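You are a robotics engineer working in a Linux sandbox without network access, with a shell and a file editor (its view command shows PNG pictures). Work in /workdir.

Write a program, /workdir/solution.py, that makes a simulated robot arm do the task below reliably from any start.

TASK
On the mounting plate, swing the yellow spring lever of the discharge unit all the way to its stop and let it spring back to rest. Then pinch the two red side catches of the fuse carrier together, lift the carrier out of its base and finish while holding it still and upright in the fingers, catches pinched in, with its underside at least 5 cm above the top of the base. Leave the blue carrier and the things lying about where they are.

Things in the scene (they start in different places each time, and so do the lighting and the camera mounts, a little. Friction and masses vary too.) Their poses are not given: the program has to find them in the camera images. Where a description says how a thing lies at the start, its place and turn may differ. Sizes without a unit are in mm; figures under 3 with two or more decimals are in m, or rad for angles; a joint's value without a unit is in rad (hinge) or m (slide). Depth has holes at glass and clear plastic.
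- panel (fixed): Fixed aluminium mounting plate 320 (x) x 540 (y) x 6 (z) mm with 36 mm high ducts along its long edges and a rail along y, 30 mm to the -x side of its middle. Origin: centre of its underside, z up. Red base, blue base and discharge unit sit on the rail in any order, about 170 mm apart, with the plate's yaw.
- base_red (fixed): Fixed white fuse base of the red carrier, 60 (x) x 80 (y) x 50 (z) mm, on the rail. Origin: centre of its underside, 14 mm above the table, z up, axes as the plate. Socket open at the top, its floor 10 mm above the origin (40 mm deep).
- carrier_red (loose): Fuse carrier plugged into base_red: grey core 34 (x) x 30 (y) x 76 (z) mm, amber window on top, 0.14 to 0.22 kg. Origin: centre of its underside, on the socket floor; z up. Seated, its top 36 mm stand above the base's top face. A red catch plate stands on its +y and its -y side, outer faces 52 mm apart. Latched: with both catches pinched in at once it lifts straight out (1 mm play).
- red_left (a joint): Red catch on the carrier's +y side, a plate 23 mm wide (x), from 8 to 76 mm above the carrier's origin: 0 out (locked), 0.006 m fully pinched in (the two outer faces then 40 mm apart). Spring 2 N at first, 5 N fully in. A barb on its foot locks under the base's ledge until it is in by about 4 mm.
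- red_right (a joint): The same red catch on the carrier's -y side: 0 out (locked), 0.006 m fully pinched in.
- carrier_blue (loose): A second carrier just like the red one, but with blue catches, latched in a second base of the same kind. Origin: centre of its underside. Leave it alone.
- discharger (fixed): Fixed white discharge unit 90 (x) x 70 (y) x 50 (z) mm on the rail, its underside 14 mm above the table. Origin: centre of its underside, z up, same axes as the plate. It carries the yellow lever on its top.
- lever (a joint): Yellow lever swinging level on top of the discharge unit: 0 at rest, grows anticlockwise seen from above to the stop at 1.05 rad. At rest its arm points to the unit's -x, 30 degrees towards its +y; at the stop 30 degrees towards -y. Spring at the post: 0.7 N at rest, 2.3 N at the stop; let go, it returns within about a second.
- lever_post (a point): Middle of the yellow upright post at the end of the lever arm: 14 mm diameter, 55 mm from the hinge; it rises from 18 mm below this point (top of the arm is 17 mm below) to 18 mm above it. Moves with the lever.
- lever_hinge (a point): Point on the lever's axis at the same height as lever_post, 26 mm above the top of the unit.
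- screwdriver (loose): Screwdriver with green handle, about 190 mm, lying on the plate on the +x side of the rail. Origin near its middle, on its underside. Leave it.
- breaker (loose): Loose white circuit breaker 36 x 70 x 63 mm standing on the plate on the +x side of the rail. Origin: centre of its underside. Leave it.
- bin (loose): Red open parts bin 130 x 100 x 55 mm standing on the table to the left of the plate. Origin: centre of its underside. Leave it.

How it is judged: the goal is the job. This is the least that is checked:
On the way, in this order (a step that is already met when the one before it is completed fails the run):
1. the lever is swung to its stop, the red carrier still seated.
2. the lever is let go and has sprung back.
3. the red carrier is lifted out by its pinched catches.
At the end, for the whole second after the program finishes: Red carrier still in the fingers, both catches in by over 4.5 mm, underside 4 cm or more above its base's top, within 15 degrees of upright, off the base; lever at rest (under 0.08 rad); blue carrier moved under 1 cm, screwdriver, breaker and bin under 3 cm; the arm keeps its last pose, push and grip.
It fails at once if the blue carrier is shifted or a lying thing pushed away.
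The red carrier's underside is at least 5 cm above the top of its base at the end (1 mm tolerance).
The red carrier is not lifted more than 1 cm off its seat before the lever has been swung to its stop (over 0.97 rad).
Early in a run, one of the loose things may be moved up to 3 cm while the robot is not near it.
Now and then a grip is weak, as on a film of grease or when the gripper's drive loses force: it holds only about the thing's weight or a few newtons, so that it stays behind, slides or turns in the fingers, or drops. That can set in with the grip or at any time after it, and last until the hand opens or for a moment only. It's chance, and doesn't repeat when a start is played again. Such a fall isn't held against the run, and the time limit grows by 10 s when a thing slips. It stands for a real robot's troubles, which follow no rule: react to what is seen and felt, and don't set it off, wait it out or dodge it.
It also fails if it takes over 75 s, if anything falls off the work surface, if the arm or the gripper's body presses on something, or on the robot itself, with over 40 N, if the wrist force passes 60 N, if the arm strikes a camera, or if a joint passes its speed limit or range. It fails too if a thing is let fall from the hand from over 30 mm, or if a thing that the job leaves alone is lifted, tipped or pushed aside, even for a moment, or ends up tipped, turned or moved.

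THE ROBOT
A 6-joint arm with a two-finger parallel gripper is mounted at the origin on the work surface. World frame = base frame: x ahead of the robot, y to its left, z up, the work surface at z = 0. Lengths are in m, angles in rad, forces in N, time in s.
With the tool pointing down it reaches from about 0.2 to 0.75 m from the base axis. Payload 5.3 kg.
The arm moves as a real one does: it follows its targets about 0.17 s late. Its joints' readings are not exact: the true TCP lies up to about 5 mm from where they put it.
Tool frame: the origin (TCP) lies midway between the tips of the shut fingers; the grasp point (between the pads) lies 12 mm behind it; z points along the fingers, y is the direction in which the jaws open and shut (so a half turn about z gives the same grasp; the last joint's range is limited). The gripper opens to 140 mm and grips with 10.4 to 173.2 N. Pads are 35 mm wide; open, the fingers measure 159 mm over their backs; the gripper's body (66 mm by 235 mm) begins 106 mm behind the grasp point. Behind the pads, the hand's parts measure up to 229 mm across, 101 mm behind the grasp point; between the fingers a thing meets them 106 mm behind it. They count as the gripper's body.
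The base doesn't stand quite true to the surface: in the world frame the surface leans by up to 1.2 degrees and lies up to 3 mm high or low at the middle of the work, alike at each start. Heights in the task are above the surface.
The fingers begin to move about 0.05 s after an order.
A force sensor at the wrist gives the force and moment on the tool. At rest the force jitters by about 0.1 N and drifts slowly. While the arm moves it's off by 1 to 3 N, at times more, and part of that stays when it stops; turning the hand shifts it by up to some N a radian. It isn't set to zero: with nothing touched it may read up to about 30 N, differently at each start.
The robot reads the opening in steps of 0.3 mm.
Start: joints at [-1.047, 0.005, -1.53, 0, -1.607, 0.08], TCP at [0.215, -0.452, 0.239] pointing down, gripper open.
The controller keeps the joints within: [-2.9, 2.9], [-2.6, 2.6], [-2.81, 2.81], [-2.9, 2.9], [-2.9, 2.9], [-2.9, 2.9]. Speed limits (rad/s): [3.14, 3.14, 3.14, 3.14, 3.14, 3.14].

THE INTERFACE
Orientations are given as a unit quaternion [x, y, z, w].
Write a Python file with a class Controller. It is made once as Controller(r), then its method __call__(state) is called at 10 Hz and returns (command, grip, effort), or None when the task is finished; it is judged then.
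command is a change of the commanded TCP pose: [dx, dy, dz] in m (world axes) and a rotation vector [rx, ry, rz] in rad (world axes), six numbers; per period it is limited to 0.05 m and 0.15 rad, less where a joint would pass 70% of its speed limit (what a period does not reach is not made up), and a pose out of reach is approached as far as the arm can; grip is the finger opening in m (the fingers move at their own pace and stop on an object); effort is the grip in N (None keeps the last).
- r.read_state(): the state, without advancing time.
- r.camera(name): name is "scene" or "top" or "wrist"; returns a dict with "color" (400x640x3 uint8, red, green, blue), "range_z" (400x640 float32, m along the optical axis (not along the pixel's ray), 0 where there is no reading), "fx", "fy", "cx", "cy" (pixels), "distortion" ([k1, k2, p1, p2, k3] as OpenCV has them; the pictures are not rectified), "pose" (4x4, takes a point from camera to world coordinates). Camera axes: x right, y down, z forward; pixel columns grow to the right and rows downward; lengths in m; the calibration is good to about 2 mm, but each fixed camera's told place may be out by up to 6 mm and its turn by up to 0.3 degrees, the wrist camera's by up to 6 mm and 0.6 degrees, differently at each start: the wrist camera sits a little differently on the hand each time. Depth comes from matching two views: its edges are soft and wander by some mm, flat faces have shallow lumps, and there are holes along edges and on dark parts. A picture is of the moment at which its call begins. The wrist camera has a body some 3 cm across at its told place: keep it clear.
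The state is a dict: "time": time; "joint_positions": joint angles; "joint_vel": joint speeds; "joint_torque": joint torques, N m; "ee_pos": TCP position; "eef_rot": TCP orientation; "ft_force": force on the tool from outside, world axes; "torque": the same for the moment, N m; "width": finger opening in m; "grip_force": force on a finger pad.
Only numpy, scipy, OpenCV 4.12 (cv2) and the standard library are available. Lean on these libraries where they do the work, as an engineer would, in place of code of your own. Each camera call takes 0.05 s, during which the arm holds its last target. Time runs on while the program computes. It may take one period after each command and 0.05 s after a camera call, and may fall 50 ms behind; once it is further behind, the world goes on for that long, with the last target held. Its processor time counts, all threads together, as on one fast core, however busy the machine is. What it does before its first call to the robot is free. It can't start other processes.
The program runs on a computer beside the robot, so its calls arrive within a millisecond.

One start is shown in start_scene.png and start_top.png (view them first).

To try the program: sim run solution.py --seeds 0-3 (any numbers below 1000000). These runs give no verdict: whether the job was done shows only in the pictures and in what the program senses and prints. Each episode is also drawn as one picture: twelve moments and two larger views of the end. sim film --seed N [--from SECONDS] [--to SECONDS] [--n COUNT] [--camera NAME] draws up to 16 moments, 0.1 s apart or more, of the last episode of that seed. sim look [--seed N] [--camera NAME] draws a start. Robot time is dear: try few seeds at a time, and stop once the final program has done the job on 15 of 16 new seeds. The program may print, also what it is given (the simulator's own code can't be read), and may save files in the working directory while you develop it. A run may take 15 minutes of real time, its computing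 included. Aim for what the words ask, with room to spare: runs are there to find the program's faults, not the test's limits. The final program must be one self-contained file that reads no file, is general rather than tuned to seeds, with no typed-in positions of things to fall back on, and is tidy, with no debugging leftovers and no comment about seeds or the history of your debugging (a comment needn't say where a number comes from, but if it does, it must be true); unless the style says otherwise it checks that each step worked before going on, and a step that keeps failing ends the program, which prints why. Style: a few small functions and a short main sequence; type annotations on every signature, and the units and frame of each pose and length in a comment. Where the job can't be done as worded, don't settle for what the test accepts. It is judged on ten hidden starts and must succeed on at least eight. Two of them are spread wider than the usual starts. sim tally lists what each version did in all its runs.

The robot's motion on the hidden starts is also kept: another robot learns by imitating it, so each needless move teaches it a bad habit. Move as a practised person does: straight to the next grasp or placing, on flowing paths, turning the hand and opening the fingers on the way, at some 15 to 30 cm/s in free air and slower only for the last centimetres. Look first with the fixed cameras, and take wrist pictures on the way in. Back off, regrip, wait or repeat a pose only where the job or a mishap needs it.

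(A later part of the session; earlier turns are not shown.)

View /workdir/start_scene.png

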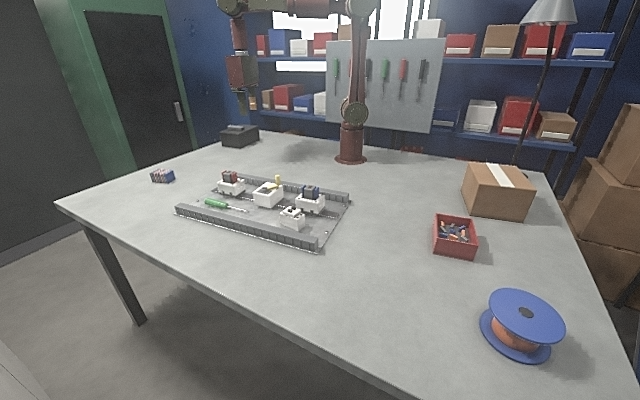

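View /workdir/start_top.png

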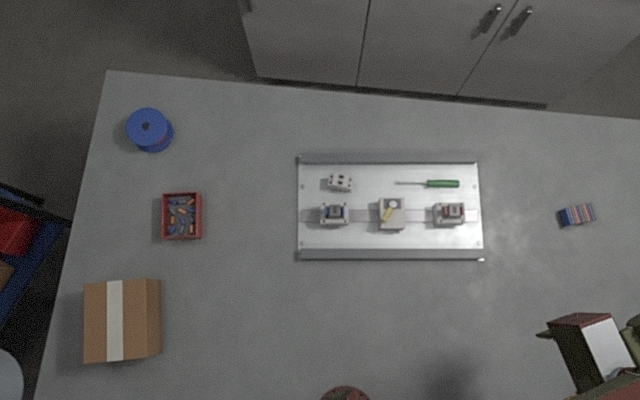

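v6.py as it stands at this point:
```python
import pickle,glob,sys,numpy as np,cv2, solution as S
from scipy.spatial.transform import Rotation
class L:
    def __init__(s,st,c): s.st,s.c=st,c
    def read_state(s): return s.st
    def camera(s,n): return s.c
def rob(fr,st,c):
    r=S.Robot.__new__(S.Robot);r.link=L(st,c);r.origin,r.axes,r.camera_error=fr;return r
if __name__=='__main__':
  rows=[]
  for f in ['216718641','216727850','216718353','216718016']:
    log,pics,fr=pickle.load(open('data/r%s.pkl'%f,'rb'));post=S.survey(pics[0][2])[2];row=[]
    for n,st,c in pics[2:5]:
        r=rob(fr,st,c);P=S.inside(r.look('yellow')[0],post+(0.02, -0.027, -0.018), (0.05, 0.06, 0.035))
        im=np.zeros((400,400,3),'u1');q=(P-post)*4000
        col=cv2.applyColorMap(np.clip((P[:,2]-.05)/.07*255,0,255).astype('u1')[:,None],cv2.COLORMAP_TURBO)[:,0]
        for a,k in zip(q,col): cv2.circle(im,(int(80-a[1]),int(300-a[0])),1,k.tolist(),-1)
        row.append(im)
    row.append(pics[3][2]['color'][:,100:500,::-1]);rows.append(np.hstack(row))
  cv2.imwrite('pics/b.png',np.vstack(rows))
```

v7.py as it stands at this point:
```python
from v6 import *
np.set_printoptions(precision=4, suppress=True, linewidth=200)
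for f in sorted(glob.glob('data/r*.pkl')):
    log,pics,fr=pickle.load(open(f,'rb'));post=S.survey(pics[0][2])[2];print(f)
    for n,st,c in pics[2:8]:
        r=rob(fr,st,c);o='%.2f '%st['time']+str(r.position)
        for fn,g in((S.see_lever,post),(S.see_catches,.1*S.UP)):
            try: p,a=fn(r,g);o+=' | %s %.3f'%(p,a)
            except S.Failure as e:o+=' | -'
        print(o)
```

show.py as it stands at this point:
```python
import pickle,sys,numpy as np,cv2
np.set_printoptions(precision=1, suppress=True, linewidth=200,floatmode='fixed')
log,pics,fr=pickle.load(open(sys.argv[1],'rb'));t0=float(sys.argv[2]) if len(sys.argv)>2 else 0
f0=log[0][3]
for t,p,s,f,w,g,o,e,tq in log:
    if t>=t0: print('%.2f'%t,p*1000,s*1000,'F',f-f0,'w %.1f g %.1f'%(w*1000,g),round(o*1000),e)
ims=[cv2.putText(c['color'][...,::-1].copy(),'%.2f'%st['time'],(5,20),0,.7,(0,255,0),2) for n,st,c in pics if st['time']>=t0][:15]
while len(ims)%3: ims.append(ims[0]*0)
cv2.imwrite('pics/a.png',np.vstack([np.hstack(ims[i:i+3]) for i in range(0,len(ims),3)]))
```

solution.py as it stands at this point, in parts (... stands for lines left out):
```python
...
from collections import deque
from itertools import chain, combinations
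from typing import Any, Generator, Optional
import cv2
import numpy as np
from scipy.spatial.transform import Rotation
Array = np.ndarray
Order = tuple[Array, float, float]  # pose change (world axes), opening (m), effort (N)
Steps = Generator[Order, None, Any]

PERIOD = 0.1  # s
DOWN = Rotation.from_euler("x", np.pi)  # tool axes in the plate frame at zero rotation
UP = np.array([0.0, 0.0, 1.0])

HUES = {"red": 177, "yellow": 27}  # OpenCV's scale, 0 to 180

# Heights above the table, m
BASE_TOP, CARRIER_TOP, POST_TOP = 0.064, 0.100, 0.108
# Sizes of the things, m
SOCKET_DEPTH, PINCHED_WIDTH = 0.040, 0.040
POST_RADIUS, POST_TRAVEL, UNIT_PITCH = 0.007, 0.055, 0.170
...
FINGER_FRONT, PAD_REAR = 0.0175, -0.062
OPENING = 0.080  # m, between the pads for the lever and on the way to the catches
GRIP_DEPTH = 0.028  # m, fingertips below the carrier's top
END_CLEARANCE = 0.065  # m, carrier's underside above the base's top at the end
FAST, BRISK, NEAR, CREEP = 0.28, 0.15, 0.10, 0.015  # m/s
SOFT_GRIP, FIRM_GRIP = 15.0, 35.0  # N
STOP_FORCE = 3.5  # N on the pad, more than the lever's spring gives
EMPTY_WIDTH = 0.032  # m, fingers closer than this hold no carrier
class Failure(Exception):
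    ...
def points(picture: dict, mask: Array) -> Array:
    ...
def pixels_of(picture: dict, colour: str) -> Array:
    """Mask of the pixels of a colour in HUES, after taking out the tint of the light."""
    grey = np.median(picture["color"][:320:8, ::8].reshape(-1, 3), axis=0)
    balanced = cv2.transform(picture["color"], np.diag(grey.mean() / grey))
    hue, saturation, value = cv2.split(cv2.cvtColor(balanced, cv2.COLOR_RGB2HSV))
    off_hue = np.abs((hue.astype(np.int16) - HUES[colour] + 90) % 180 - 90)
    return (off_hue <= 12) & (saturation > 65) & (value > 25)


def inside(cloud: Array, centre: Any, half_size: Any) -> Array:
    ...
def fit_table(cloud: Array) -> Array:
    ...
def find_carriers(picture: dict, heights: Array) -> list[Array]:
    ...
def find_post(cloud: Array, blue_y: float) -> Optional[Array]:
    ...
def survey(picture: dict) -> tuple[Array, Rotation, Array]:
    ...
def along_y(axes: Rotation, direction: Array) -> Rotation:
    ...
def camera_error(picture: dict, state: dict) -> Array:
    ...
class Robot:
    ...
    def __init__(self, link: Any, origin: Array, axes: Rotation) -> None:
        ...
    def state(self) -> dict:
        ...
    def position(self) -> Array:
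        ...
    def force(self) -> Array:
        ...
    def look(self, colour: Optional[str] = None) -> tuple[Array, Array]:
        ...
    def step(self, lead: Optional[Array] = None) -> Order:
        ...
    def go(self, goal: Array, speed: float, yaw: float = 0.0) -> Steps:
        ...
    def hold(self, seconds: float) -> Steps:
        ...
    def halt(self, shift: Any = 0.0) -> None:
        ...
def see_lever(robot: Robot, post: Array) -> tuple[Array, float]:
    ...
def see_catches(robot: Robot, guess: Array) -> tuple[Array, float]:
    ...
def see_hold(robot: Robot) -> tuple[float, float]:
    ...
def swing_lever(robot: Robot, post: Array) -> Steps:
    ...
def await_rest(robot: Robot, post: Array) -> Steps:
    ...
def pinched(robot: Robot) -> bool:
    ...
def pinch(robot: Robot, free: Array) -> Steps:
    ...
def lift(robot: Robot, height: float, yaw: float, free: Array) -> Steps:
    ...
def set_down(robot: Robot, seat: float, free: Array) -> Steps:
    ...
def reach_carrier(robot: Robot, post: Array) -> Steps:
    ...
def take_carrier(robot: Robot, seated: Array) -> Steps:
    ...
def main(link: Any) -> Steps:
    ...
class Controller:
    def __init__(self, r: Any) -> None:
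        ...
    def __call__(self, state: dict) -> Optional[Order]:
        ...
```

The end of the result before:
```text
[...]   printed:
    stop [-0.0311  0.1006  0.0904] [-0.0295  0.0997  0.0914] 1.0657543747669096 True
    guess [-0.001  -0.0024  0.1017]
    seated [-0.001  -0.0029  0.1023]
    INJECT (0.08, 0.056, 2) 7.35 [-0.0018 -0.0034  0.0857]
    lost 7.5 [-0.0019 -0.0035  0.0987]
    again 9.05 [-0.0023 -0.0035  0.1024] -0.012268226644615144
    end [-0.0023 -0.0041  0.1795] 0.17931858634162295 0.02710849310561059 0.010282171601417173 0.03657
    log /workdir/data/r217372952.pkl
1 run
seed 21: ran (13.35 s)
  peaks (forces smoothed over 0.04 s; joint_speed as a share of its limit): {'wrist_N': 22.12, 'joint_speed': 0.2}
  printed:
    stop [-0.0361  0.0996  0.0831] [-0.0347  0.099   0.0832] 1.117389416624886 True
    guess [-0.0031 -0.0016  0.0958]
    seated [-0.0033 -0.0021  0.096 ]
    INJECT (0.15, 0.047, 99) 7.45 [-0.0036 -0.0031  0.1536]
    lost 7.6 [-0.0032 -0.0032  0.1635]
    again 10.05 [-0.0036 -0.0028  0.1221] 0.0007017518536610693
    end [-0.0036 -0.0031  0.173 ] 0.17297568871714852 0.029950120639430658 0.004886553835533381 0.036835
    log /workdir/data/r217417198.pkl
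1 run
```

```bash
cd /workdir; cat > v10.py <<'E'
from v6 import *
np.set_printoptions(precision=0, suppress=True, linewidth=200)
for f in sorted(glob.glob('data/r*.pkl')):
    log,pics,fr=pickle.load(open(f,'rb'))
    if not fr: continue
    post=S.survey(pics[0][2])[2];st,c=pics[2][1:]
    grey=np.median(c["color"][:320:8, ::8].reshape(-1, 3), axis=0);hsv=cv2.cvtColor(cv2.transform(c["color"], np.diag(grey.mean() / grey)),cv2.COLOR_RGB2HSV)
    seen=c['range_z']>0;P=np.full((400,640,3),9.);P[seen]=fr[1].inv().apply(S.points(c,seen)-fr[0])
    box=np.all(abs(P-post-(.02,-.027,-.018))<(.05,.06,.04),axis=2);y=S.pixels_of(c,'yellow')
    core=cv2.erode((y&box).astype('u1'),np.ones((3,3)))>0;bg=box&~(cv2.dilate(y.astype('u1'),np.ones((11,11)))>0)
    print(f[-10:-4],'hue',np.percentile(hsv[core][:,0],[5,50,95]),'sat',np.percentile(hsv[core][:,1],[5,50,95]),'bg sat',np.percentile(hsv[bg][:,1],[50,99,99.9]))
E
python3 v10.py
```

```text
538762 hue [25. 25. 26.] sat [ 90. 112. 134.] bg sat [ 6. 11. 15.]
547546 hue [26. 27. 27.] sat [ 86. 110. 121.] bg sat [12. 17. 21.]
718016 hue [22. 23. 23.] sat [ 98. 128. 141.] bg sat [10. 17. 20.]
718353 hue [21. 22. 23.] sat [ 98. 128. 142.] bg sat [15. 23. 26.]
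718641 hue [24. 25. 26.] sat [ 90. 112. 137.] bg sat [ 6. 11. 14.]
727850 hue [22. 23. 23.] sat [ 97. 120. 143.] bg sat [ 5. 15. 20.]
900232 hue [22. 23. 24.] sat [ 97. 126. 142.] bg sat [ 9. 16. 20.]
900251 hue [21. 22. 23.] sat [ 91. 112. 134.] bg sat [ 6. 17. 21.]
901798 hue [24. 25. 25.] sat [ 98. 125. 139.] bg sat [ 7. 12. 15.]
944615 hue [25. 26. 26.] sat [ 98. 127. 137.] bg sat [ 6. 15. 16.]
944699 hue [26. 27. 27.] sat [ 88. 120. 135.] bg sat [10. 16. 18.]
945334 hue [21. 22. 23.] sat [76. 86. 96.] bg sat [ 6. 14. 18.]
953321 hue [26. 27. 27.] sat [ 89. 118. 132.] bg sat [ 9. 17. 21.]
968717 hue [22. 23. 23.] sat [ 94. 120. 131.] bg sat [ 3. 14. 14.]
969587 hue [25. 25. 26.] sat [ 95. 126. 136.] bg sat [ 5. 12. 14.]
972285 hue [23. 23. 24.] sat [ 92. 120. 141.] bg sat [10. 22. 29.]
167504 hue [25. 26. 26.] sat [ 85. 112. 123.] bg sat [ 6.  9. 11.]
205180 hue [24. 25. 25.] sat [ 94. 125. 140.] bg sat [10. 16. 18.]
246815 hue [19. 20. 21.] sat [ 91. 131. 144.] bg sat [ 6. 15. 16.]
279958 hue [23. 24. 25.] sat [ 83. 117. 128.] bg sat [ 6. 10. 12.]
372952 hue [19. 20. 21.] sat [ 91. 131. 144.] bg sat [ 6. 15. 16.]
417198 hue [21. 21. 22.] sat [ 96. 122. 136.] bg sat [ 1.  8. 13.]
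```

```bash
cd /workdir; sed -i 's/saturation > 65/saturation > 52/; s/"yellow": 27/"yellow": 24/' solution.py; python3 v7.py | tail -22; cp solution.py debug_src.py; sed -i '/#D$/d' solution.py; cat solution.py
```

```text
7.35 [-0.0018 -0.0033  0.0801] | [0.0038 0.1637 0.0747] -0.002 | -
data/r217279958.pkl
1.80 [-0.096  -0.2313  0.1677] | [-0.026  -0.1369  0.1025] 0.028 | -
3.95 [-0.0263 -0.2264  0.0832] | [-0.0234 -0.1934  0.1019] 1.095 | -
4.90 [-0.0241 -0.1915  0.1527] | [-0.0252 -0.1384  0.1049] 0.041 | -
5.35 [-0.0087 -0.085   0.1573] | [-0.0136 -0.1341  0.0964] 0.015 | [-0.001   0.0088  0.095 ] -0.001
5.70 [-0.0015 -0.0167  0.1466] | [-0.0232 -0.1363  0.1012] 0.015 | [0.     0.0086 0.0944] 0.036
7.25 [-0.0008  0.0081  0.0723] | [-0.0223 -0.1366  0.1008] 0.004 | -
data/r217372952.pkl
2.30 [-0.0619  0.0897  0.1668] | [-0.0281  0.1886  0.1104] -0.021 | [-0.0025 -0.0011  0.1016] -0.007
4.45 [-0.0296  0.0997  0.0913] | [-0.0282  0.1326  0.1106] 1.063 | [-0.0023 -0.0025  0.1018] -0.006
5.40 [-0.0213  0.0752  0.1614] | [-0.028   0.1883  0.1105] 0.058 | [-0.0016 -0.0022  0.1017] -0.021
5.45 [-0.0178  0.0653  0.1632] | [-0.0279  0.1878  0.1105] 0.026 | [-0.0014 -0.0024  0.1017] -0.004
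5.80 [-0.0059  0.0149  0.1498] | [-0.0282  0.1881  0.111 ] 0.008 | [-0.0011 -0.0025  0.1024] 0.022
7.35 [-0.0018 -0.0033  0.0801] | [0.0038 0.1637 0.0747] -0.002 | -
data/r217417198.pkl
1.90 [-0.0646  0.089   0.1674] | [-0.0331  0.1877  0.103 ] 0.023 | [-0.0036 -0.0012  0.0956] 0.042
4.05 [-0.0347  0.099   0.0831] | [-0.0312  0.132   0.1036] 1.118 | [-0.0033 -0.0013  0.0959] 0.037
5.00 [-0.0243  0.074   0.1547] | [-0.0334  0.187   0.1034] 0.016 | [-0.0036 -0.0014  0.0958] 0.030
5.05 [-0.0206  0.0642  0.1554] | [-0.0329  0.1874  0.1033] -0.022 | [-0.0031 -0.0016  0.0958] -0.011
5.40 [-0.0081  0.0154  0.1411] | [-0.0333  0.187   0.1034] 0.011 | [-0.0033 -0.0021  0.0959] 0.024
6.95 [-0.0041 -0.0024  0.074 ] | [-0.0031  0.1654  0.0692] 0.012 | -
"""Swing the discharge lever, then pinch the red fuse carrier and lift it out.

Units are m, rad, N and s. The plate frame has the mounting plate's axes and its origin on
the table under the red carrier, so its z is the height above the table. A pose is the TCP's
position followed by a rotation vector, both in the plate frame; a zero rotation vector
means fingers pointing straight down and closing along the rail.
"""
from collections import deque
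from itertools import chain, combinations
from typing import Any, Generator, Optional

import cv2
import numpy as np
from scipy.spatial.transform import Rotation

Array = np.ndarray
Order = tuple[Array, float, float]  # pose change (world axes), opening (m), effort (N)
Steps = Generator[Order, None, Any]

PERIOD = 0.1  # s
DOWN = Rotation.from_euler("x", np.pi)  # tool axes in the plate frame at zero rotation
UP = np.array([0.0, 0.0, 1.0])

HUES = {"red": 177, "yellow": 24}  # OpenCV's scale, 0 to 180

# Heights above the table, m
BASE_TOP, CARRIER_TOP, POST_TOP = 0.064, 0.100, 0.108
# Sizes of the things, m
SOCKET_DEPTH, PINCHED_WIDTH = 0.040, 0.040
POST_RADIUS, POST_TRAVEL, UNIT_PITCH = 0.007, 0.055, 0.170
# Finger landmarks in the tool frame, m: x of the face next to the camera, z of the pads' rear edge
FINGER_FRONT, PAD_REAR = 0.0175, -0.062

OPENING = 0.080  # m, between the pads for the lever and on the way to the catches
GRIP_DEPTH = 0.028  # m, fingertips below the carrier's top
END_CLEARANCE = 0.065  # m, carrier's underside above the base's top at the end
FAST, BRISK, NEAR, CREEP = 0.28, 0.15, 0.10, 0.015  # m/s
SOFT_GRIP, FIRM_GRIP = 15.0, 35.0  # N
STOP_FORCE = 3.5  # N on the pad, more than the lever's spring gives
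EMPTY_WIDTH = 0.032  # m, fingers closer than this hold no carrier


class Failure(Exception):
    """A step that cannot be completed."""


def points(picture: dict, mask: Array) -> Array:
    """World points (N x 3, m) of the masked pixels that have a depth."""
    rows, cols = np.nonzero(mask & (picture["range_z"] > 0))
    if not len(rows):
        return np.empty((0, 3))
    matrix = np.array([[picture["fx"], 0, picture["cx"]], [0, picture["fy"], picture["cy"]], [0, 0, 1]])
    pixels = np.c_[cols, rows].astype(float)[:, None]
    rays = cv2.undistortPoints(pixels, matrix, picture["distortion"])[:, 0]
    local = np.c_[rays, np.ones(len(rays))] * picture["range_z"][rows, cols, None]
    return local @ picture["pose"][:3, :3].T + picture["pose"][:3, 3]


def pixels_of(picture: dict, colour: str) -> Array:
    """Mask of the pixels of a colour in HUES, after taking out the tint of the light."""
    grey = np.median(picture["color"][:320:8, ::8].reshape(-1, 3), axis=0)
    balanced = cv2.transform(picture["color"], np.diag(grey.mean() / grey))
    hue, saturation, value = cv2.split(cv2.cvtColor(balanced, cv2.COLOR_RGB2HSV))
    off_hue = np.abs((hue.astype(np.int16) - HUES[colour] + 90) % 180 - 90)
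    return (off_hue <= 12) & (saturation > 52) & (value > 25)


def inside(cloud: Array, centre: Any, half_size: Any) -> Array:
    """The points of a cloud within an axis-aligned box (m, all in one frame)."""
    return cloud[np.all(np.abs(cloud - centre) < half_size, axis=1)]


def fit_table(cloud: Array) -> Array:
    """The table as z = a x + b y + c: (a, b, c) from world points (m)."""
    cloud = inside(cloud, (0.45, 0, 0), (0.45, 0.7, 0.03))
    basis, keep = np.c_[cloud[:, :2], np.ones(len(cloud))], slice(None)
    for tolerance in (0.01, 0.006, 0.004, 0.004):
        plane = np.linalg.lstsq(basis[keep], cloud[keep, 2], rcond=None)[0]
        keep = np.abs(basis @ plane - cloud[:, 2]) < tolerance
    return plane


def find_carriers(picture: dict, heights: Array) -> list[Array]:
    """World centres (m) of the carrier-sized peaks of a height image (m), the reddest first."""
    tall = ((heights > 0.082) & (heights < 0.125)).astype(np.uint8)
    tall = cv2.morphologyEx(tall, cv2.MORPH_CLOSE, np.ones((5, 5)))
    _, labels, stats, _ = cv2.connectedComponentsWithStats(tall)
    found = []
    for label in np.flatnonzero((stats[:, cv2.CC_STAT_AREA] > 60) & (stats[:, cv2.CC_STAT_AREA] < 600)):
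        top = points(picture, (labels == label) & (heights > 0.082))
        centre, size, _ = cv2.minAreaRect(top[:, :2].astype(np.float32))
        if 0.02 < min(size) and max(size) < 0.075:
            red, _, blue = picture["color"][labels == label].mean(axis=0)
            found.append((red / blue, np.r_[centre, np.median(top[:, 2])]))
    return [centre for _, centre in sorted(found, key=lambda item: -item[0])]


def find_post(cloud: Array, blue_y: float) -> Optional[Array]:
    """The post's top in the rail's remaining place, given the blue carrier's y (all plate frame, m)."""
    gaps = round(abs(blue_y) / UNIT_PITCH)
    if gaps not in (1, 2) or abs(abs(blue_y) - gaps * UNIT_PITCH) > 0.05:
        return None
    for y in (blue_y / 2,) if gaps == 2 else (-blue_y, 2 * blue_y):
        unit = inside(cloud, (-0.01, y, 0.088), (0.05, 0.085, 0.035))
        if len(unit) > 80:
            return np.r_[np.median(unit[np.argsort(unit[:, 2])[-4:], :2], axis=0), POST_TOP]
    return None


def survey(picture: dict) -> tuple[Array, Rotation, Array]:
    """From the top camera: the plate frame's origin and axes (world) and the post's top (plate), m."""
    seen, heights = picture["range_z"] > 0, np.zeros(picture["range_z"].shape)
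    dense = points(picture, seen)
    cloud, plane = dense[::4], fit_table(dense[::13])
    normal = np.r_[-plane[:2], 1]
    level = Rotation.align_vectors(normal, UP)[0]
    heights[seen] = dense @ normal - plane[2]
    for red, blue in combinations(find_carriers(picture, heights), 2):
        origin = red - (red @ normal - plane[2]) * normal
        axes = along_y(level, level.inv().apply(blue - red))
        duct = inside((cloud - origin) @ axes.as_matrix(), (-0.115, 0, 0.042), (0.05, 0.45, 0.01))
        if len(duct) < 200:
            continue
        line = cv2.fitLine(duct[:, :2].astype(np.float32) * 1000, cv2.DIST_HUBER, 0, 0.01, 0.01)
        axes = along_y(axes, line.ravel())
        post = find_post((cloud - origin) @ axes.as_matrix(), axes.inv().apply(blue - red)[1])
        if post is not None:
            return origin, axes, post
    raise Failure("no row of two carriers and a discharge unit in the top picture")


def along_y(axes: Rotation, direction: Array) -> Rotation:
    """The axes turned the short way about their z until y lies along a direction given in them."""
    return axes * Rotation.from_euler("z", np.arctan(-direction[0] / direction[1]))


def camera_error(picture: dict, state: dict) -> Array:
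    """How far the wrist camera misplaces the open fingers (tool frame, m)."""
    near = points(picture, picture["range_z"] < 0.25)
    cloud = Rotation.from_quat(state["eef_rot"]).inv().apply(near - state["ee_pos"])
    errors = []
    for side in (-1, 1):
        pad_y = side * state["width"] / 2
        y = np.median(inside(cloud, (0, pad_y, -0.03), (0.007, 0.02, 0.02))[:, 1])
        x = np.median(inside(cloud, (0.015, y + side * 0.005, -0.03), (0.015, 0.002, 0.02))[:, 0])
        z = np.percentile(inside(cloud, (0, y, -0.04), (0.009, 0.001, 0.04))[:, 2], 1)
        errors.append((x - FINGER_FRONT, y - pad_y, z - PAD_REAR))
    return np.mean(errors, axis=0)


class Robot:
    """Smooth motion and sensing in the plate frame."""

    def __init__(self, link: Any, origin: Array, axes: Rotation) -> None:
        self.link, self.origin, self.axes = link, origin, axes  # plate frame in the world, m
        self.opening, self.effort = OPENING, SOFT_GRIP
        self.camera_error = camera_error(link.camera("wrist"), self.state)  # tool frame, m
        turn = axes.inv() * Rotation.from_quat(self.state["eef_rot"]) * DOWN.inv()
        self.sent = np.r_[self.position, turn.as_rotvec()]  # pose last commanded
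        self.leads = deque([self.sent] * 4, maxlen=4)  # poses whose running mean is commanded

    @property
    def state(self) -> dict:
        return self.link.read_state()

    @property
    def position(self) -> Array:
        """Measured TCP (plate frame, m)."""
        return self.axes.inv().apply(self.state["ee_pos"] - self.origin)

    @property
    def force(self) -> Array:
        """Wrist force with its unknown offset (plate axes, N)."""
        return self.axes.inv().apply(self.state["ft_force"])

    def look(self, colour: Optional[str] = None) -> tuple[Array, Array]:
        """Wrist picture: points of one colour, or all near ones, less the fingers; and the TCP (plate, m)."""
        state, tcp, picture = self.state, self.position, self.link.camera("wrist")
        mask = pixels_of(picture, colour) if colour else picture["range_z"] < 0.27
        hand = Rotation.from_quat(state["eef_rot"])
        cloud = hand.inv().apply(points(picture, mask) - state["ee_pos"]) - self.camera_error
        from_pad = np.abs(cloud[:, 1]) - state["width"] / 2
        finger = (cloud[:, 2] < 0.004) & (from_pad > -0.002) & (from_pad < 0.02)
        return (self.axes.inv() * hand).apply(cloud[~finger]) + tcp, tcp

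    def step(self, lead: Optional[Array] = None) -> Order:
        """One period towards a leading pose; averaging rounds the corners and ramps the speed."""
        self.leads.append(self.leads[-1] if lead is None else lead)
        old, self.sent = self.sent, np.mean(self.leads, axis=0)
        turn = Rotation.from_rotvec(self.sent[3:]) * Rotation.from_rotvec(old[3:]).inv()
        change = self.axes.apply([self.sent[:3] - old[:3], turn.as_rotvec()])
        return change.ravel(), self.opening, self.effort

    def go(self, goal: Array, speed: float, yaw: float = 0.0) -> Steps:
        """Lead the TCP to a point (plate frame, m; m/s; rad); the next move blends in."""
        start, end = self.leads[-1], np.r_[goal, 0, 0, yaw]
        seconds = max(np.linalg.norm(end[:3] - start[:3]) / speed, np.linalg.norm(end[3:] - start[3:]))
        for lead in np.linspace(start, end, max(1, round(seconds / PERIOD)) + 1)[1:]:
            yield self.step(lead)

    def hold(self, seconds: float) -> Steps:
        """Let the move under way run out."""
        for _ in range(round(seconds / PERIOD)):
            yield self.step()

    def halt(self, shift: Any = 0.0) -> None:
        """Drop the rest of the move under way, and offset the target at once (plate axes, m)."""
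        self.leads.extend([np.r_[self.sent[:3] + shift, self.sent[3:]]] * self.leads.maxlen)


def see_lever(robot: Robot, post: Array) -> tuple[Array, float]:
    """The post's top (plate frame, m) and the lever's angle (rad), given its rough place at rest."""
    lever = inside(robot.look("yellow")[0], post + (0.02, -0.027, -0.018), (0.05, 0.06, 0.04))
    if len(lever) < 100:
        raise Failure("the lever is not in the wrist picture")
    low, high = np.percentile(lever[:, 2], (30, 97))
    top = lever[lever[:, 2] > high - 0.002].mean(axis=0)
    arm = lever[np.abs(lever[:, 2] - low) < 0.003]
    along = np.linalg.eigh(np.cov(arm[:, :2].T))[1][:, 1]
    return top, float(np.arctan(along[1] / along[0]) + np.pi / 6)


def see_catches(robot: Robot, guess: Array) -> tuple[Array, float]:
    """The middle of the upright red carrier's top (plate frame, m) and its yaw (rad), near a guess."""
    red = inside(robot.look("red")[0], guess, (0.07, 0.08, 0.06))
    if len(red) < 50:
        raise Failure("the red carrier is not in the wrist picture")
    edges = red[red[:, 2] > np.percentile(red[:, 2], 95) - 0.004]
    side = edges[:, 1] > np.mean(np.percentile(edges[:, 1], (5, 95)))
    left, right = np.median(edges[side], axis=0), np.median(edges[~side], axis=0)
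    span = left - right
    if not 0.040 < np.linalg.norm(span) < 0.054:
        raise Failure("the red carrier is not standing upright")
    return (left + right) / 2, float(np.arctan2(-span[0], span[1]))


def see_hold(robot: Robot) -> tuple[float, float]:
    """How far the held carrier's top is above the fingertips (m), and its tilt (rad)."""
    cloud, tcp = robot.look()
    core = inside(cloud - tcp, (0, 0, 0.02), (0.013, 0.012, 0.025))
    if len(core) < 150:
        return 0.0, 0.0
    core = core[np.abs(core[:, 2] - np.median(core[:, 2])) < 0.006]
    *slope, depth = np.linalg.lstsq(np.c_[core[:, :2], np.ones(len(core))], core[:, 2], rcond=None)[0]
    return float(depth), float(np.arctan(np.hypot(*slope)))


def swing_lever(robot: Robot, post: Array) -> Steps:
    """Push the post to its stop with one pad and slip off it upwards; returns its rest place (plate, m)."""
    touching = np.array([-0.003, POST_RADIUS - OPENING / 2, -0.020])  # TCP from the post's top
    beside = touching + (0, 0.010, 0)
    for _ in range(3):
        yield from robot.go(post + beside + 0.065 * UP, FAST)
        post, _ = see_lever(robot, post)
        stop = post + touching - (0, POST_TRAVEL, 0)
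        yield from robot.go(post + beside + 0.04 * UP, BRISK)
        yield from robot.go(post + beside, NEAR)
        yield from robot.hold(PERIOD)
        yield from robot.go(stop + (0, 0.005, 0), NEAR)
        felt = False
        for order in robot.go(stop - (0, 0.012, 0), CREEP):
            yield order
            felt = robot.state["grip_force"] > STOP_FORCE and robot.position[1] < stop[1] + 0.008
            if felt:
                break
        eased = np.r_[stop[0], robot.position[1] + 0.003, stop[2]]
        robot.halt(eased - robot.sent[:3])
        yield robot.step()
        _, angle = see_lever(robot, post)
        yield from robot.go(eased + 0.075 * UP, BRISK)
        if felt and angle > 0.97:
            return post
        yield from await_rest(robot, post)
    raise Failure("the lever does not reach its stop")


def await_rest(robot: Robot, post: Array) -> Steps:
    """Go on only once the lever is seen to have sprung back (post's rest place: plate frame, m)."""
    for _ in range(15):
        if see_lever(robot, post)[1] < 0.15:
            return
        yield robot.step()
    raise Failure("the lever does not spring back")


def pinched(robot: Robot) -> bool:
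    """Whether the fingers press on two catches that are fully in."""
    state = robot.state
    return EMPTY_WIDTH < state["width"] < PINCHED_WIDTH + 0.001 and state["grip_force"] > 7.0


def pinch(robot: Robot, free: Array) -> Steps:
    """Close on the catches, giving way sideways; returns whether both went in. free: unloaded force (N)."""
    robot.opening, robot.effort = EMPTY_WIDTH - 0.004, SOFT_GRIP
    yield from robot.hold(0.3)
    for _ in range(6):
        sideways = (robot.force - free)[1]
        if abs(sideways) > 10.0:
            robot.halt((0, 0.0007 * np.sign(sideways), 0))
        elif pinched(robot):
            break
        yield robot.step()
    return pinched(robot)


def lift(robot: Robot, height: float, yaw: float, free: Array) -> Steps:
    """Draw the carrier up to a TCP height (plate, m); returns whether it ends pinched, upright and still."""
    start, depth = robot.sent[:3], GRIP_DEPTH
    moves = chain(robot.go(start + 0.02 * UP, NEAR, yaw), robot.go(np.r_[start[:2], height], 0.2, yaw),
                  robot.hold(3.0))
    for count, order in enumerate(moves):
        yield order
        if count == 2:
            robot.effort = FIRM_GRIP
        if not pinched(robot) or (robot.force - free)[2] < -20.0:
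            return False
        if count > 1 and count % 2:
            before, (depth, tilt) = depth, see_hold(robot)
            if depth < GRIP_DEPTH - 0.006 or tilt > 0.17:
                return False
            arrived = robot.position[2] > height - 0.005 and np.abs(robot.state["joint_vel"]).max() < 0.02
            if arrived and before - depth < 0.0005:
                return True
    return False


def set_down(robot: Robot, seat: float, free: Array) -> Steps:
    """Lower a slipping carrier until it rests, and open. seat: height of its top when seated (plate, m)."""
    robot.halt()
    robot.effort = SOFT_GRIP
    for _ in range(25):
        depth, _ = see_hold(robot)
        lowest = seat - min(depth, GRIP_DEPTH)
        if depth < 0.003 or robot.position[2] < lowest + 0.003:
            break
        if (robot.force - free)[2] > 5.0:
            robot.halt((robot.position[2] - robot.sent[2]) * UP)
            break
        lead = robot.leads[-1].copy()
        lead[2] = max(lead[2] - 0.008, lowest)
        yield robot.step(lead)
    robot.halt()
    robot.opening = OPENING
    yield from robot.hold(0.4)


def reach_carrier(robot: Robot, post: Array) -> Steps:
    """Cross from the lever to the red carrier, looking at both on the way; returns its top (plate, m)."""
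    guess = (post[2] - POST_TOP + CARRIER_TOP) * UP
    start, over = robot.leads[-1][:3], guess + 0.05 * UP
    lever_in_view = min(1.0, 0.12 / np.linalg.norm(over - start))
    yield from robot.go(start + lever_in_view * (over - start), FAST)
    yield from await_rest(robot, post)
    if lever_in_view < 1.0:
        yield from robot.go(over, FAST)
    guess, _ = see_catches(robot, guess)
    yield from robot.go(guess + 0.02 * UP, BRISK)
    yield from robot.go(guess + 0.01 * UP, NEAR)
    return see_catches(robot, guess)[0]


def take_carrier(robot: Robot, seated: Array) -> Steps:
    """Pinch and lift the carrier, whose top is at `seated` (plate frame, m); regrip after a slip."""
    height = seated[2] - GRIP_DEPTH + SOCKET_DEPTH + END_CLEARANCE
    top, yaw = seated, 0.0
    for _ in range(5):
        if robot.sent[2] > top[2] + 0.05:
            yield from robot.go(top + 0.02 * UP, BRISK, yaw)
        yield from robot.go(top - GRIP_DEPTH * UP, NEAR, yaw)
        yield from robot.hold(0.4)
        free = robot.force
        if (yield from pinch(robot, free)) and (yield from lift(robot, height, yaw, free)):
            return
        yield from set_down(robot, seated[2], free)
        top, yaw = see_catches(robot, seated)
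        if top[2] < seated[2] + 0.02 and np.linalg.norm((top - seated)[:2]) < 0.005:
            yaw = 0.0
    raise Failure("the red carrier keeps slipping or will not come out")


def main(link: Any) -> Steps:
    """The whole job."""
    origin, axes, post = survey(link.camera("top"))
    robot = Robot(link, origin, axes)
    post = yield from swing_lever(robot, post)
    seated = yield from reach_carrier(robot, post)
    yield from take_carrier(robot, seated)


class Controller:
    def __init__(self, r: Any) -> None:
        self.steps = main(r)

    def __call__(self, state: dict) -> Optional[Order]:
        try:
            return next(self.steps, None)
        except Failure as reason:
            print(f"Stopped: {reason}")
            return None
```

```bash
cd /workdir; python3 - <<'E'
s=open('solution.py').read()
def rep(a,b):
    global s
    assert s.count(a)==1,a
    s=s.replace(a,b)
a=s.index('def see_catches');b=s.index('def see_hold')
s=s[:a]+'''def see_catches(robot: Robot, guess: Array) -> Steps:
    """Look for both catches near a guess; returns the carrier's top (plate frame, m) and yaw (rad)."""
    for _ in range(8):
        red = inside(robot.look("red")[0], guess, (0.07, 0.08, 0.06))
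        if len(red) > 50:
            edges = red[red[:, 2] > np.percentile(red[:, 2], 95) - 0.004]
            side = edges[:, 1] > np.mean(np.percentile(edges[:, 1], (5, 95)))
            left, right = np.median(edges[side], axis=0), np.median(edges[~side], axis=0)
            span = left - right
            if 0.040 < np.linalg.norm(span) < 0.054:
                return (left + right) / 2, float(np.arctan2(-span[0], span[1]))
        yield robot.step()
    raise Failure("the red carrier is not seen standing upright at its base")


'''+s[b:]
rep("guess, _ = see_catches(robot, guess)","guess, _ = yield from see_catches(robot, guess)")
rep("    return see_catches(robot, guess)[0]\n","    seated, _ = yield from see_catches(robot, guess)\n    return seated\n")
rep("top, yaw = see_catches(robot, seated)","top, yaw = yield from see_catches(robot, seated)")
rep('''        if depth < 0.003 or robot.position[2] < lowest + 0.003:
''','''        gone = depth < 0.003 and not pinched(robot)
        if gone or robot.position[2] < lowest + 0.003:
''')
rep("BASE_TOP, CARRIER_TOP, POST_TOP = 0.064, 0.100, 0.108","CARRIER_TOP, POST_TOP = 0.100, 0.108")
rep('''        yield from set_down(robot, seated[2], free)
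''','''        print("The carrier is not held properly; setting it down to grip it again.")
        yield from set_down(robot, seated[2], free)
''')
rep("            yaw = 0.0\n    raise","            yaw = 0.0  # the socket aligns it\n    raise")
rep('''            if arrived and before - depth < 0.0005:
''','''            if arrived and before - depth < 0.0005:
                clearance = robot.position[2] + depth - seat - SOCKET_DEPTH
                print(f"Holding the carrier {clearance * 1000:.0f} mm above its base, tilted "
                      f"{np.degrees(tilt):.0f} degrees, fingers {robot.state['width'] * 1000:.1f} mm apart.")
''')
rep('''def lift(robot: Robot, height: float, yaw: float, free: Array) -> Steps:
    """Draw the carrier up to a TCP height (plate, m); returns whether it ends pinched, upright and still."""
    start, depth = robot.sent[:3], GRIP_DEPTH
''','''def lift(robot: Robot, seat: float, yaw: float, free: Array) -> Steps:
    """Draw the carrier straight up, watching it; returns whether it ends pinched, upright and still.

    seat: height of its top when seated (plate frame, m); free: unloaded wrist force (plate axes, N).
    """
    start, depth = robot.sent[:3], GRIP_DEPTH
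    height = seat - GRIP_DEPTH + SOCKET_DEPTH + END_CLEARANCE  # of the TCP, plate frame, m
''')
rep("    height = seated[2] - GRIP_DEPTH + SOCKET_DEPTH + END_CLEARANCE\n","")
rep("lift(robot, height, yaw, free)","lift(robot, seated[2], yaw, free)")
rep("            robot.effort = FIRM_GRIP\n","            robot.effort = FIRM_GRIP  # not sooner: squeezing presses a seated carrier down\n")
rep("        if felt and angle > 0.97:\n",'        if felt and angle > 0.97:\n            print(f"The lever was felt at its stop and seen at {angle:.2f} rad.")\n')
rep("        duct = inside(","        # The duct on the rail's -x side is a longer guide to the plate's yaw than the carriers.\n        duct = inside(")
rep("        eased = np.r_[","        # Unload the stop before rising, or the pad drags on the post.\n        eased = np.r_[")
rep("# TCP from the post's top\n","# TCP from the post's top, plate axes, m\n")
rep("    def state(self) -> dict:\n",'    def state(self) -> dict:\n        """The robot\'s present readings (world frame)."""\n')
rep("class Controller:\n",'class Controller:\n    """Runs the job, one order per call."""\n\n')
open('solution.py','w').write(s)
E
sim run solution.py --seeds 100-107 | grep -v drawn
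```

```text
seed 100: ran (10.1 s)
  peaks (forces smoothed over 0.04 s; joint_speed as a share of its limit): {'wrist_N': 16.94, 'joint_speed': 0.17}
  printed:
    The lever was felt at its stop and seen at 1.08 rad.
    Holding the carrier 65 mm above its base, tilted 0 degrees, fingers 36.6 mm apart.
seed 101: ran (10.2 s)
  peaks (forces smoothed over 0.04 s; joint_speed as a share of its limit): {'wrist_N': 17.68, 'joint_speed': 0.18}
  printed:
    The lever was felt at its stop and seen at 1.09 rad.
    Holding the carrier 64 mm above its base, tilted 1 degrees, fingers 36.6 mm apart.
seed 102: ran (10.1 s)
  peaks (forces smoothed over 0.04 s; joint_speed as a share of its limit): {'wrist_N': 14.46, 'joint_speed': 0.24}
  printed:
    The lever was felt at its stop and seen at 1.10 rad.
    Holding the carrier 64 mm above its base, tilted 0 degrees, fingers 36.6 mm apart.
seed 103: ran (9.9 s)
  peaks (forces smoothed over 0.04 s; joint_speed as a share of its limit): {'wrist_N': 14.63, 'joint_speed': 0.19}
  printed:
    The lever was felt at its stop and seen at 1.08 rad.
    Holding the carrier 64 mm above its base, tilted 1 degrees, fingers 36.8 mm apart.
seed 104: ran (10.9 s)
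  peaks (forces smoothed over 0.04 s; joint_speed as a share of its limit): {'wrist_N': 15.66, 'joint_speed': 0.22}
  printed:
    The lever was felt at its stop and seen at 1.08 rad.
    Holding the carrier 64 mm above its base, tilted 0 degrees, fingers 36.8 mm apart.
seed 105: ran (10.2 s)
  peaks (forces smoothed over 0.04 s; joint_speed as a share of its limit): {'wrist_N': 13.68, 'joint_speed': 0.19}
  printed:
    The lever was felt at its stop and seen at 1.11 rad.
    Holding the carrier 64 mm above its base, tilted 1 degrees, fingers 36.8 mm apart.
seed 106: ran (9.7 s)
  peaks (forces smoothed over 0.04 s; joint_speed as a share of its limit): {'wrist_N': 18.77, 'joint_speed': 0.2}
  printed:
    The lever was felt at its stop and seen at 1.07 rad.
    Holding the carrier 64 mm above its base, tilted 1 degrees, fingers 36.6 mm apart.
seed 107: ran (11.0 s)
  peaks (forces smoothed over 0.04 s; joint_speed as a share of its limit): {'wrist_N': 16.61, 'joint_speed': 0.23}
  printed:
    The lever was felt at its stop and seen at 1.11 rad.
    Holding the carrier 64 mm above its base, tilted 1 degrees, fingers 36.6 mm apart.
8 run
```

```bash
cd /workdir; sim run solution.py --seeds 108-115; ls pics | grep _10[0-7]
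```

```text
seed 108: ran (10.4 s)
  peaks (forces smoothed over 0.04 s; joint_speed as a share of its limit): {'wrist_N': 12.71, 'joint_speed': 0.23}
  printed:
    The lever was felt at its stop and seen at 1.09 rad.
    Holding the carrier 64 mm above its base, tilted 1 degrees, fingers 36.6 mm apart.
seed 109: ran (9.4 s)
  peaks (forces smoothed over 0.04 s; joint_speed as a share of its limit): {'wrist_N': 19.47, 'joint_speed': 0.2}
  printed:
    The lever was felt at its stop and seen at 1.10 rad.
    Holding the carrier 64 mm above its base, tilted 1 degrees, fingers 36.6 mm apart.
seed 110: ran (10.0 s)
  peaks (forces smoothed over 0.04 s; joint_speed as a share of its limit): {'wrist_N': 16.34, 'joint_speed': 0.21}
  printed:
    The lever was felt at its stop and seen at 1.06 rad.
    Holding the carrier 65 mm above its base, tilted 1 degrees, fingers 36.8 mm apart.
seed 111: ran (9.7 s)
  peaks (forces smoothed over 0.04 s; joint_speed as a share of its limit): {'wrist_N': 15.31, 'joint_speed': 0.2}
  printed:
    The lever was felt at its stop and seen at 1.09 rad.
    Holding the carrier 64 mm above its base, tilted 1 degrees, fingers 36.6 mm apart.
seed 112: ran (10.9 s)
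  peaks (forces smoothed over 0.04 s; joint_speed as a share of its limit): {'wrist_N': 12.53, 'joint_speed': 0.21}
  printed:
    The lever was felt at its stop and seen at 1.11 rad.
    Holding the carrier 64 mm above its base, tilted 0 degrees, fingers 36.6 mm apart.
seed 113: ran (9.8 s)
  peaks (forces smoothed over 0.04 s; joint_speed as a share of its limit): {'wrist_N': 17.97, 'joint_speed': 0.2}
  printed:
    The lever was felt at its stop and seen at 1.07 rad.
    Holding the carrier 64 mm above its base, tilted 0 degrees, fingers 36.8 mm apart.
seed 114: ran (9.5 s)
  peaks (forces smoothed over 0.04 s; joint_speed as a share of its limit): {'wrist_N': 16.3, 'joint_speed': 0.18}
  printed:
    The lever was felt at its stop and seen at 1.10 rad.
    Holding the carrier 64 mm above its base, tilted 1 degrees, fingers 36.6 mm apart.
seed 115: ran (9.6 s)
  peaks (forces smoothed over 0.04 s; joint_speed as a share of its limit): {'wrist_N': 16.66, 'joint_speed': 0.26}
  printed:
    The lever was felt at its stop and seen at 1.10 rad.
    Holding the carrier 65 mm above its base, tilted 1 degrees, fingers 36.6 mm apart.
seed 108 drawn, picture: /workdir/pics/film_47_108.png
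seed 109 drawn, picture: /workdir/pics/film_47_109.png
seed 110 drawn, picture: /workdir/pics/film_47_110.png
seed 111 drawn, picture: /workdir/pics/film_47_111.png
seed 112 drawn, picture: /workdir/pics/film_47_112.png
seed 113 drawn, picture: /workdir/pics/film_47_113.png
seed 114 drawn, picture: /workdir/pics/film_47_114.png
seed 115 drawn, picture: /workdir/pics/film_47_115.png
8 run
film_39_100.png
film_39_101.png
film_39_102.png
film_39_103.png
film_39_104.png
film_39_105.png
film_39_106.png
film_39_107.png
```

```bash
cd /workdir; python3 - <<'E'
import cv2,glob,numpy as np
fs=sorted(glob.glob('pics/film_39_1*.png'))+sorted(glob.glob('pics/film_47_1*.png'))
ims=[cv2.putText(cv2.resize(cv2.imread(f)[675:,:600],(480,370)),f[-7:-4],(400,30),0,.8,(0,255,0),2) for f in fs]
cv2.imwrite('pics/a.png',np.vstack([np.hstack(ims[i:i+4]) for i in range(0,16,4)]))
E
sim tally | tail -30
```

View /workdir/pics/a.png

View /workdir/pics/film_47_112.png

```text
versions 1-1: 6 runs
version 2, ex1.py: 2 runs, on seeds 0-1; peak wrist force 4 N, highest fall 0 mm, largest shift of a thing to be left alone 0 mm
version 3, dev.py: 2 runs, on seeds 0-1; peak wrist force 34 N, highest fall 0 mm, largest shift of a thing to be left alone 0 mm
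version 4, dev.py: 4 runs, on seeds 0,2-4; peak wrist force 26 N, highest fall 0 mm, largest shift of a thing to be left alone 0 mm
version 5, devh.py: 3 runs, on seeds 5-7; peak wrist force 20 N, highest fall 50 mm, largest shift of a thing to be left alone 0 mm
version 6, dev.py: 8 runs, on seeds 10-17; peak wrist force 19 N, highest fall 0 mm, largest shift of a thing to be left alone 0 mm
version 7, devh15.py: 1 runs, on seeds 15; peak wrist force 21 N, highest fall 0 mm, largest shift of a thing to be left alone 0 mm
version 8, devh18.py: 1 runs, on seeds 18; peak wrist force 17 N, highest fall 0 mm, largest shift of a thing to be left alone 0 mm
version 9, devh19.py: 1 runs, on seeds 19; peak wrist force 31 N, highest fall 0 mm, largest shift of a thing to be left alone 0 mm
version 10, devh20.py: 1 runs, on seeds 20; peak wrist force 17 N, highest fall 0 mm, largest shift of a thing to be left alone 0 mm
version 11, devh.py: 1 runs, on seeds 19; peak wrist force 14 N, highest fall 0 mm, largest shift of a thing to be left alone 0 mm
version 12, devh.py: 1 runs, on seeds 21; peak wrist force 22 N, highest fall 0 mm, largest shift of a thing to be left alone 0 mm
version 13, solution.py as it stands: 16 runs, on seeds 100-115; peak wrist force 20 N, highest fall 0 mm, largest shift of a thing to be left alone 0 mm
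```

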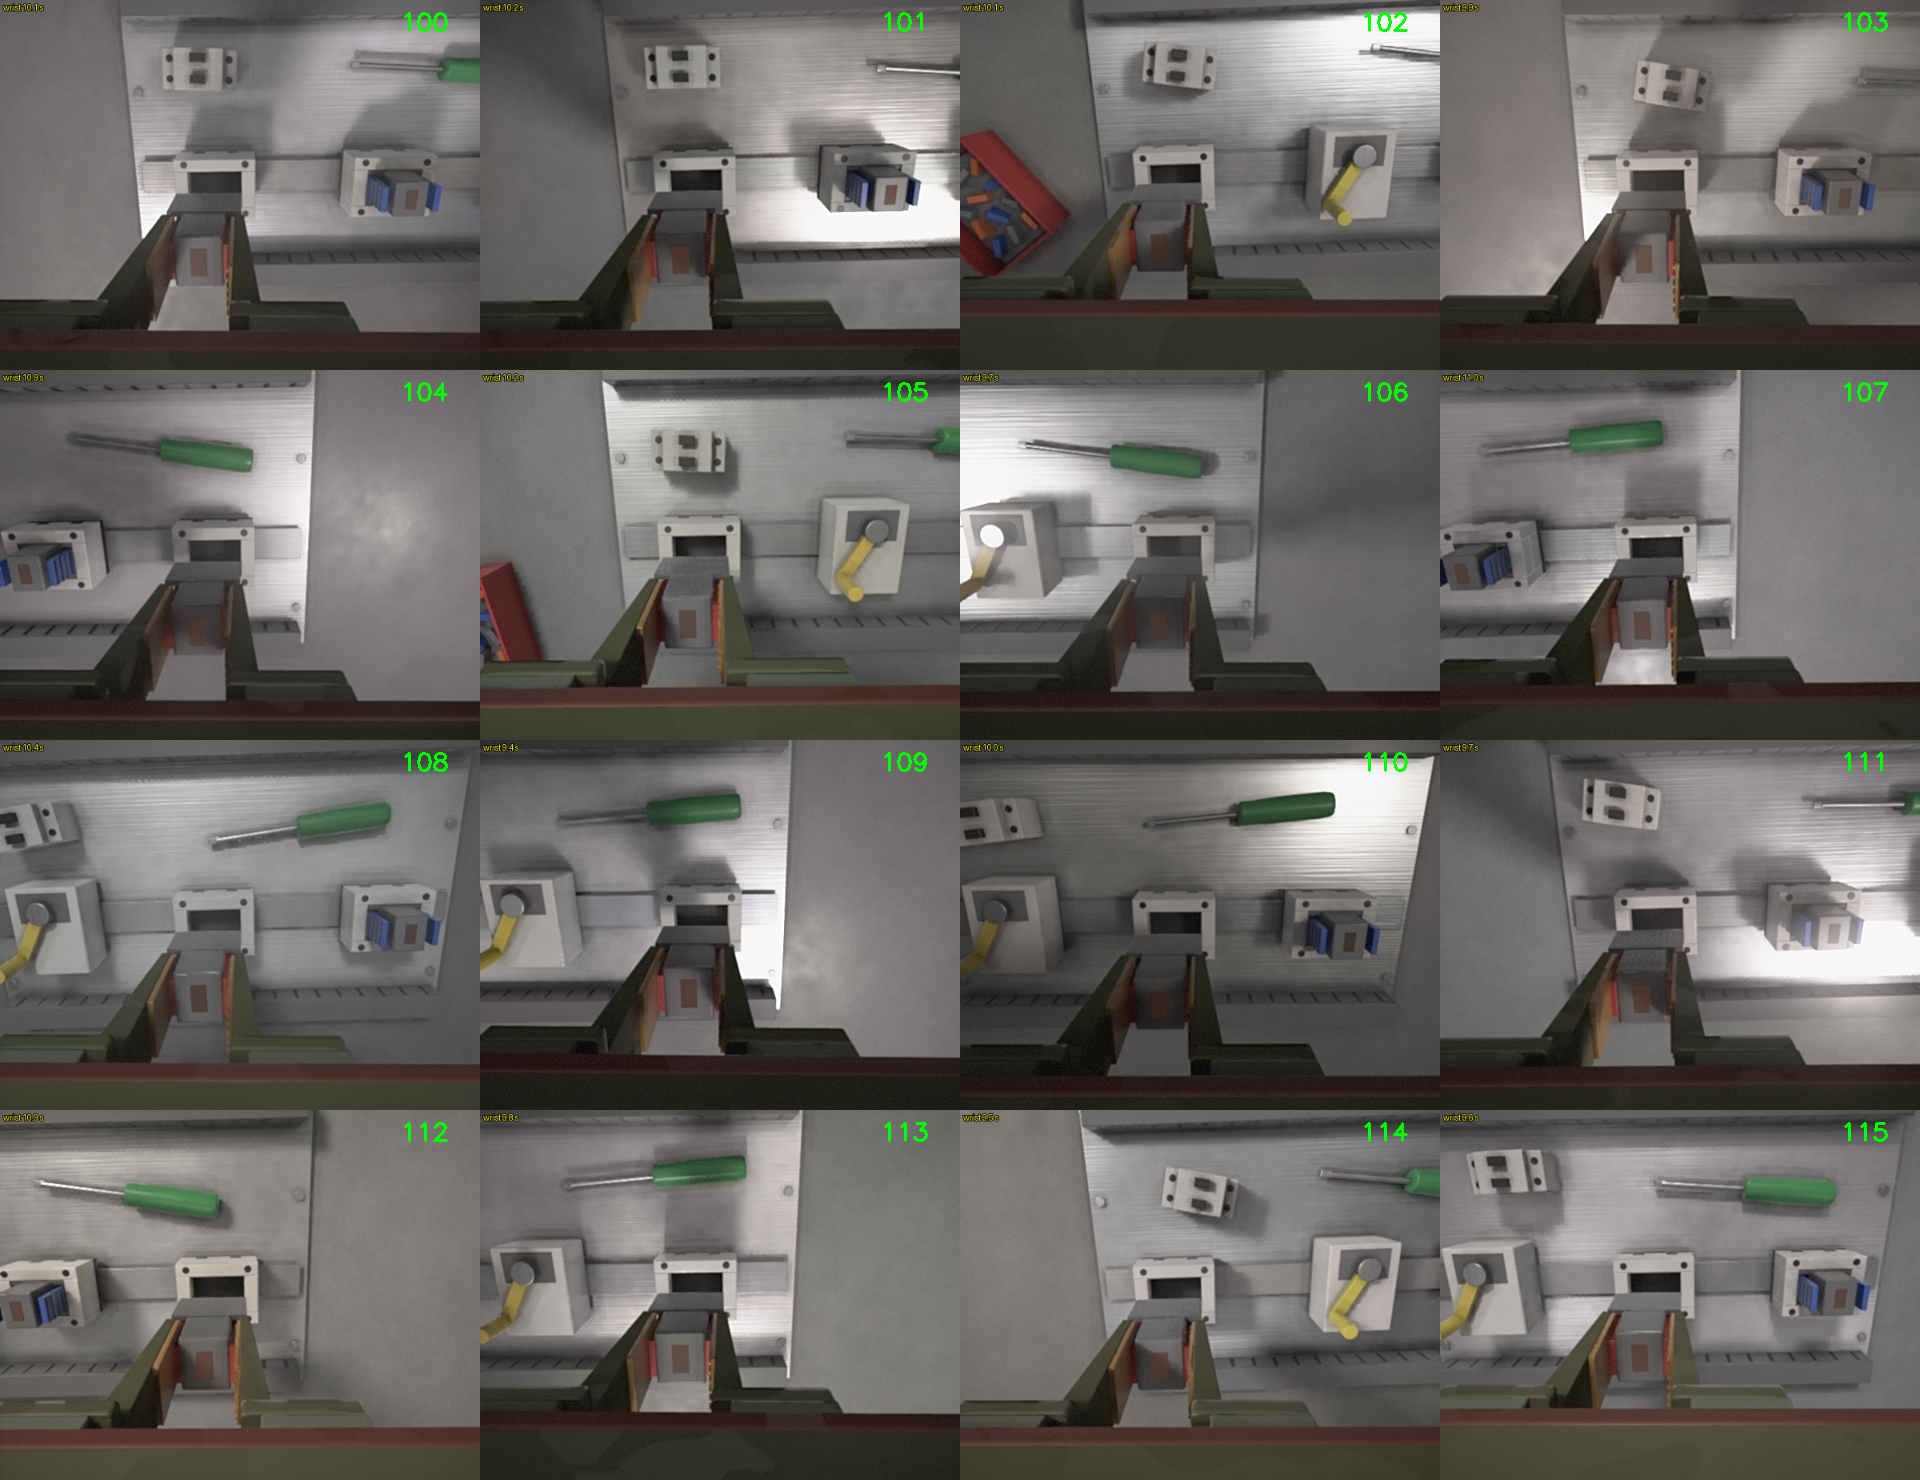

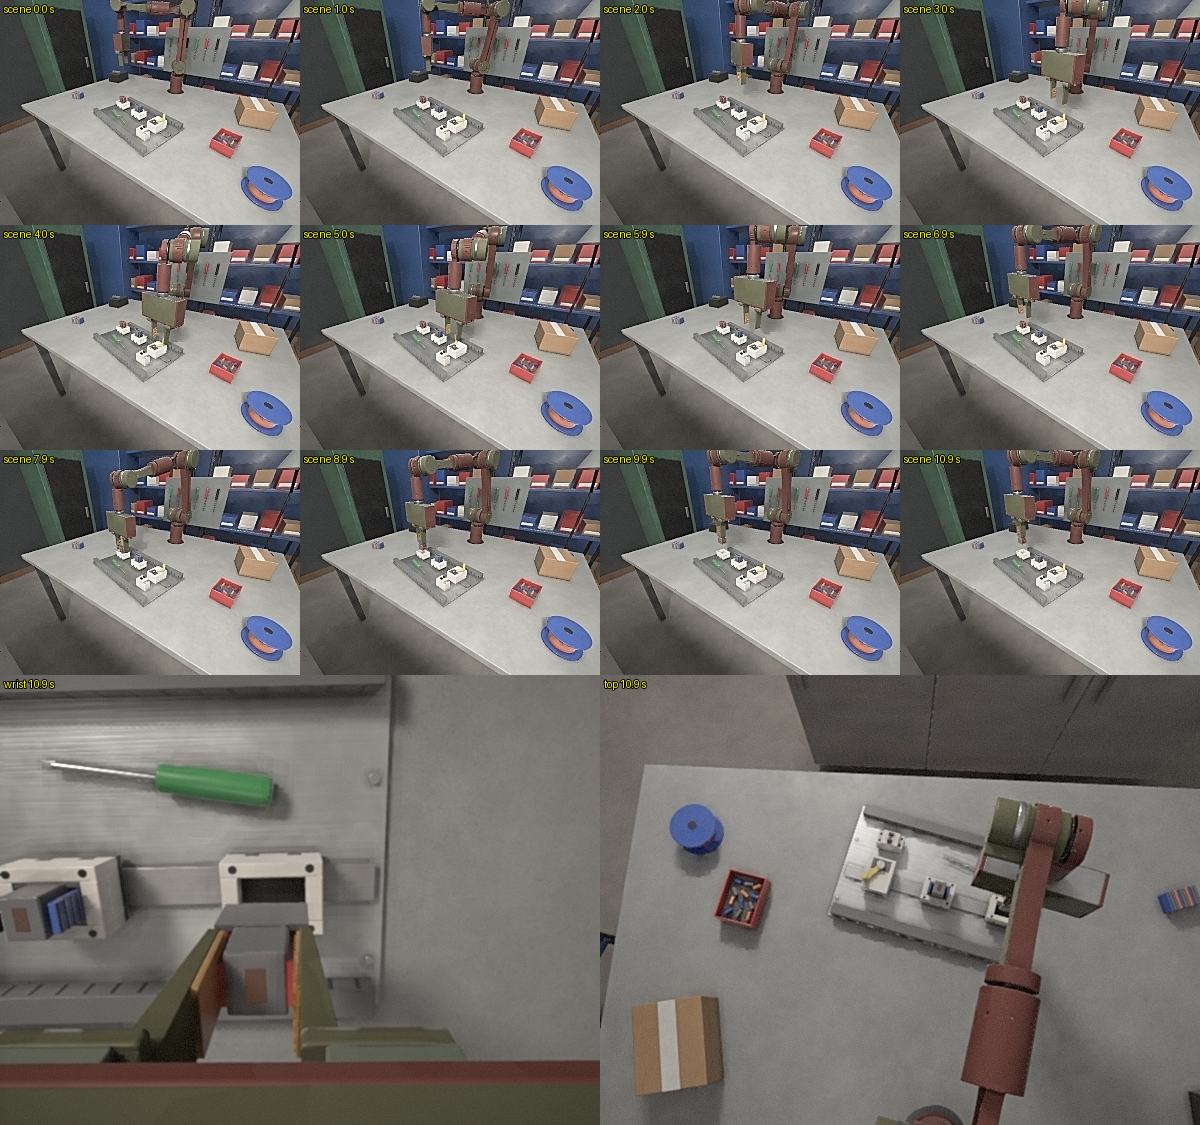

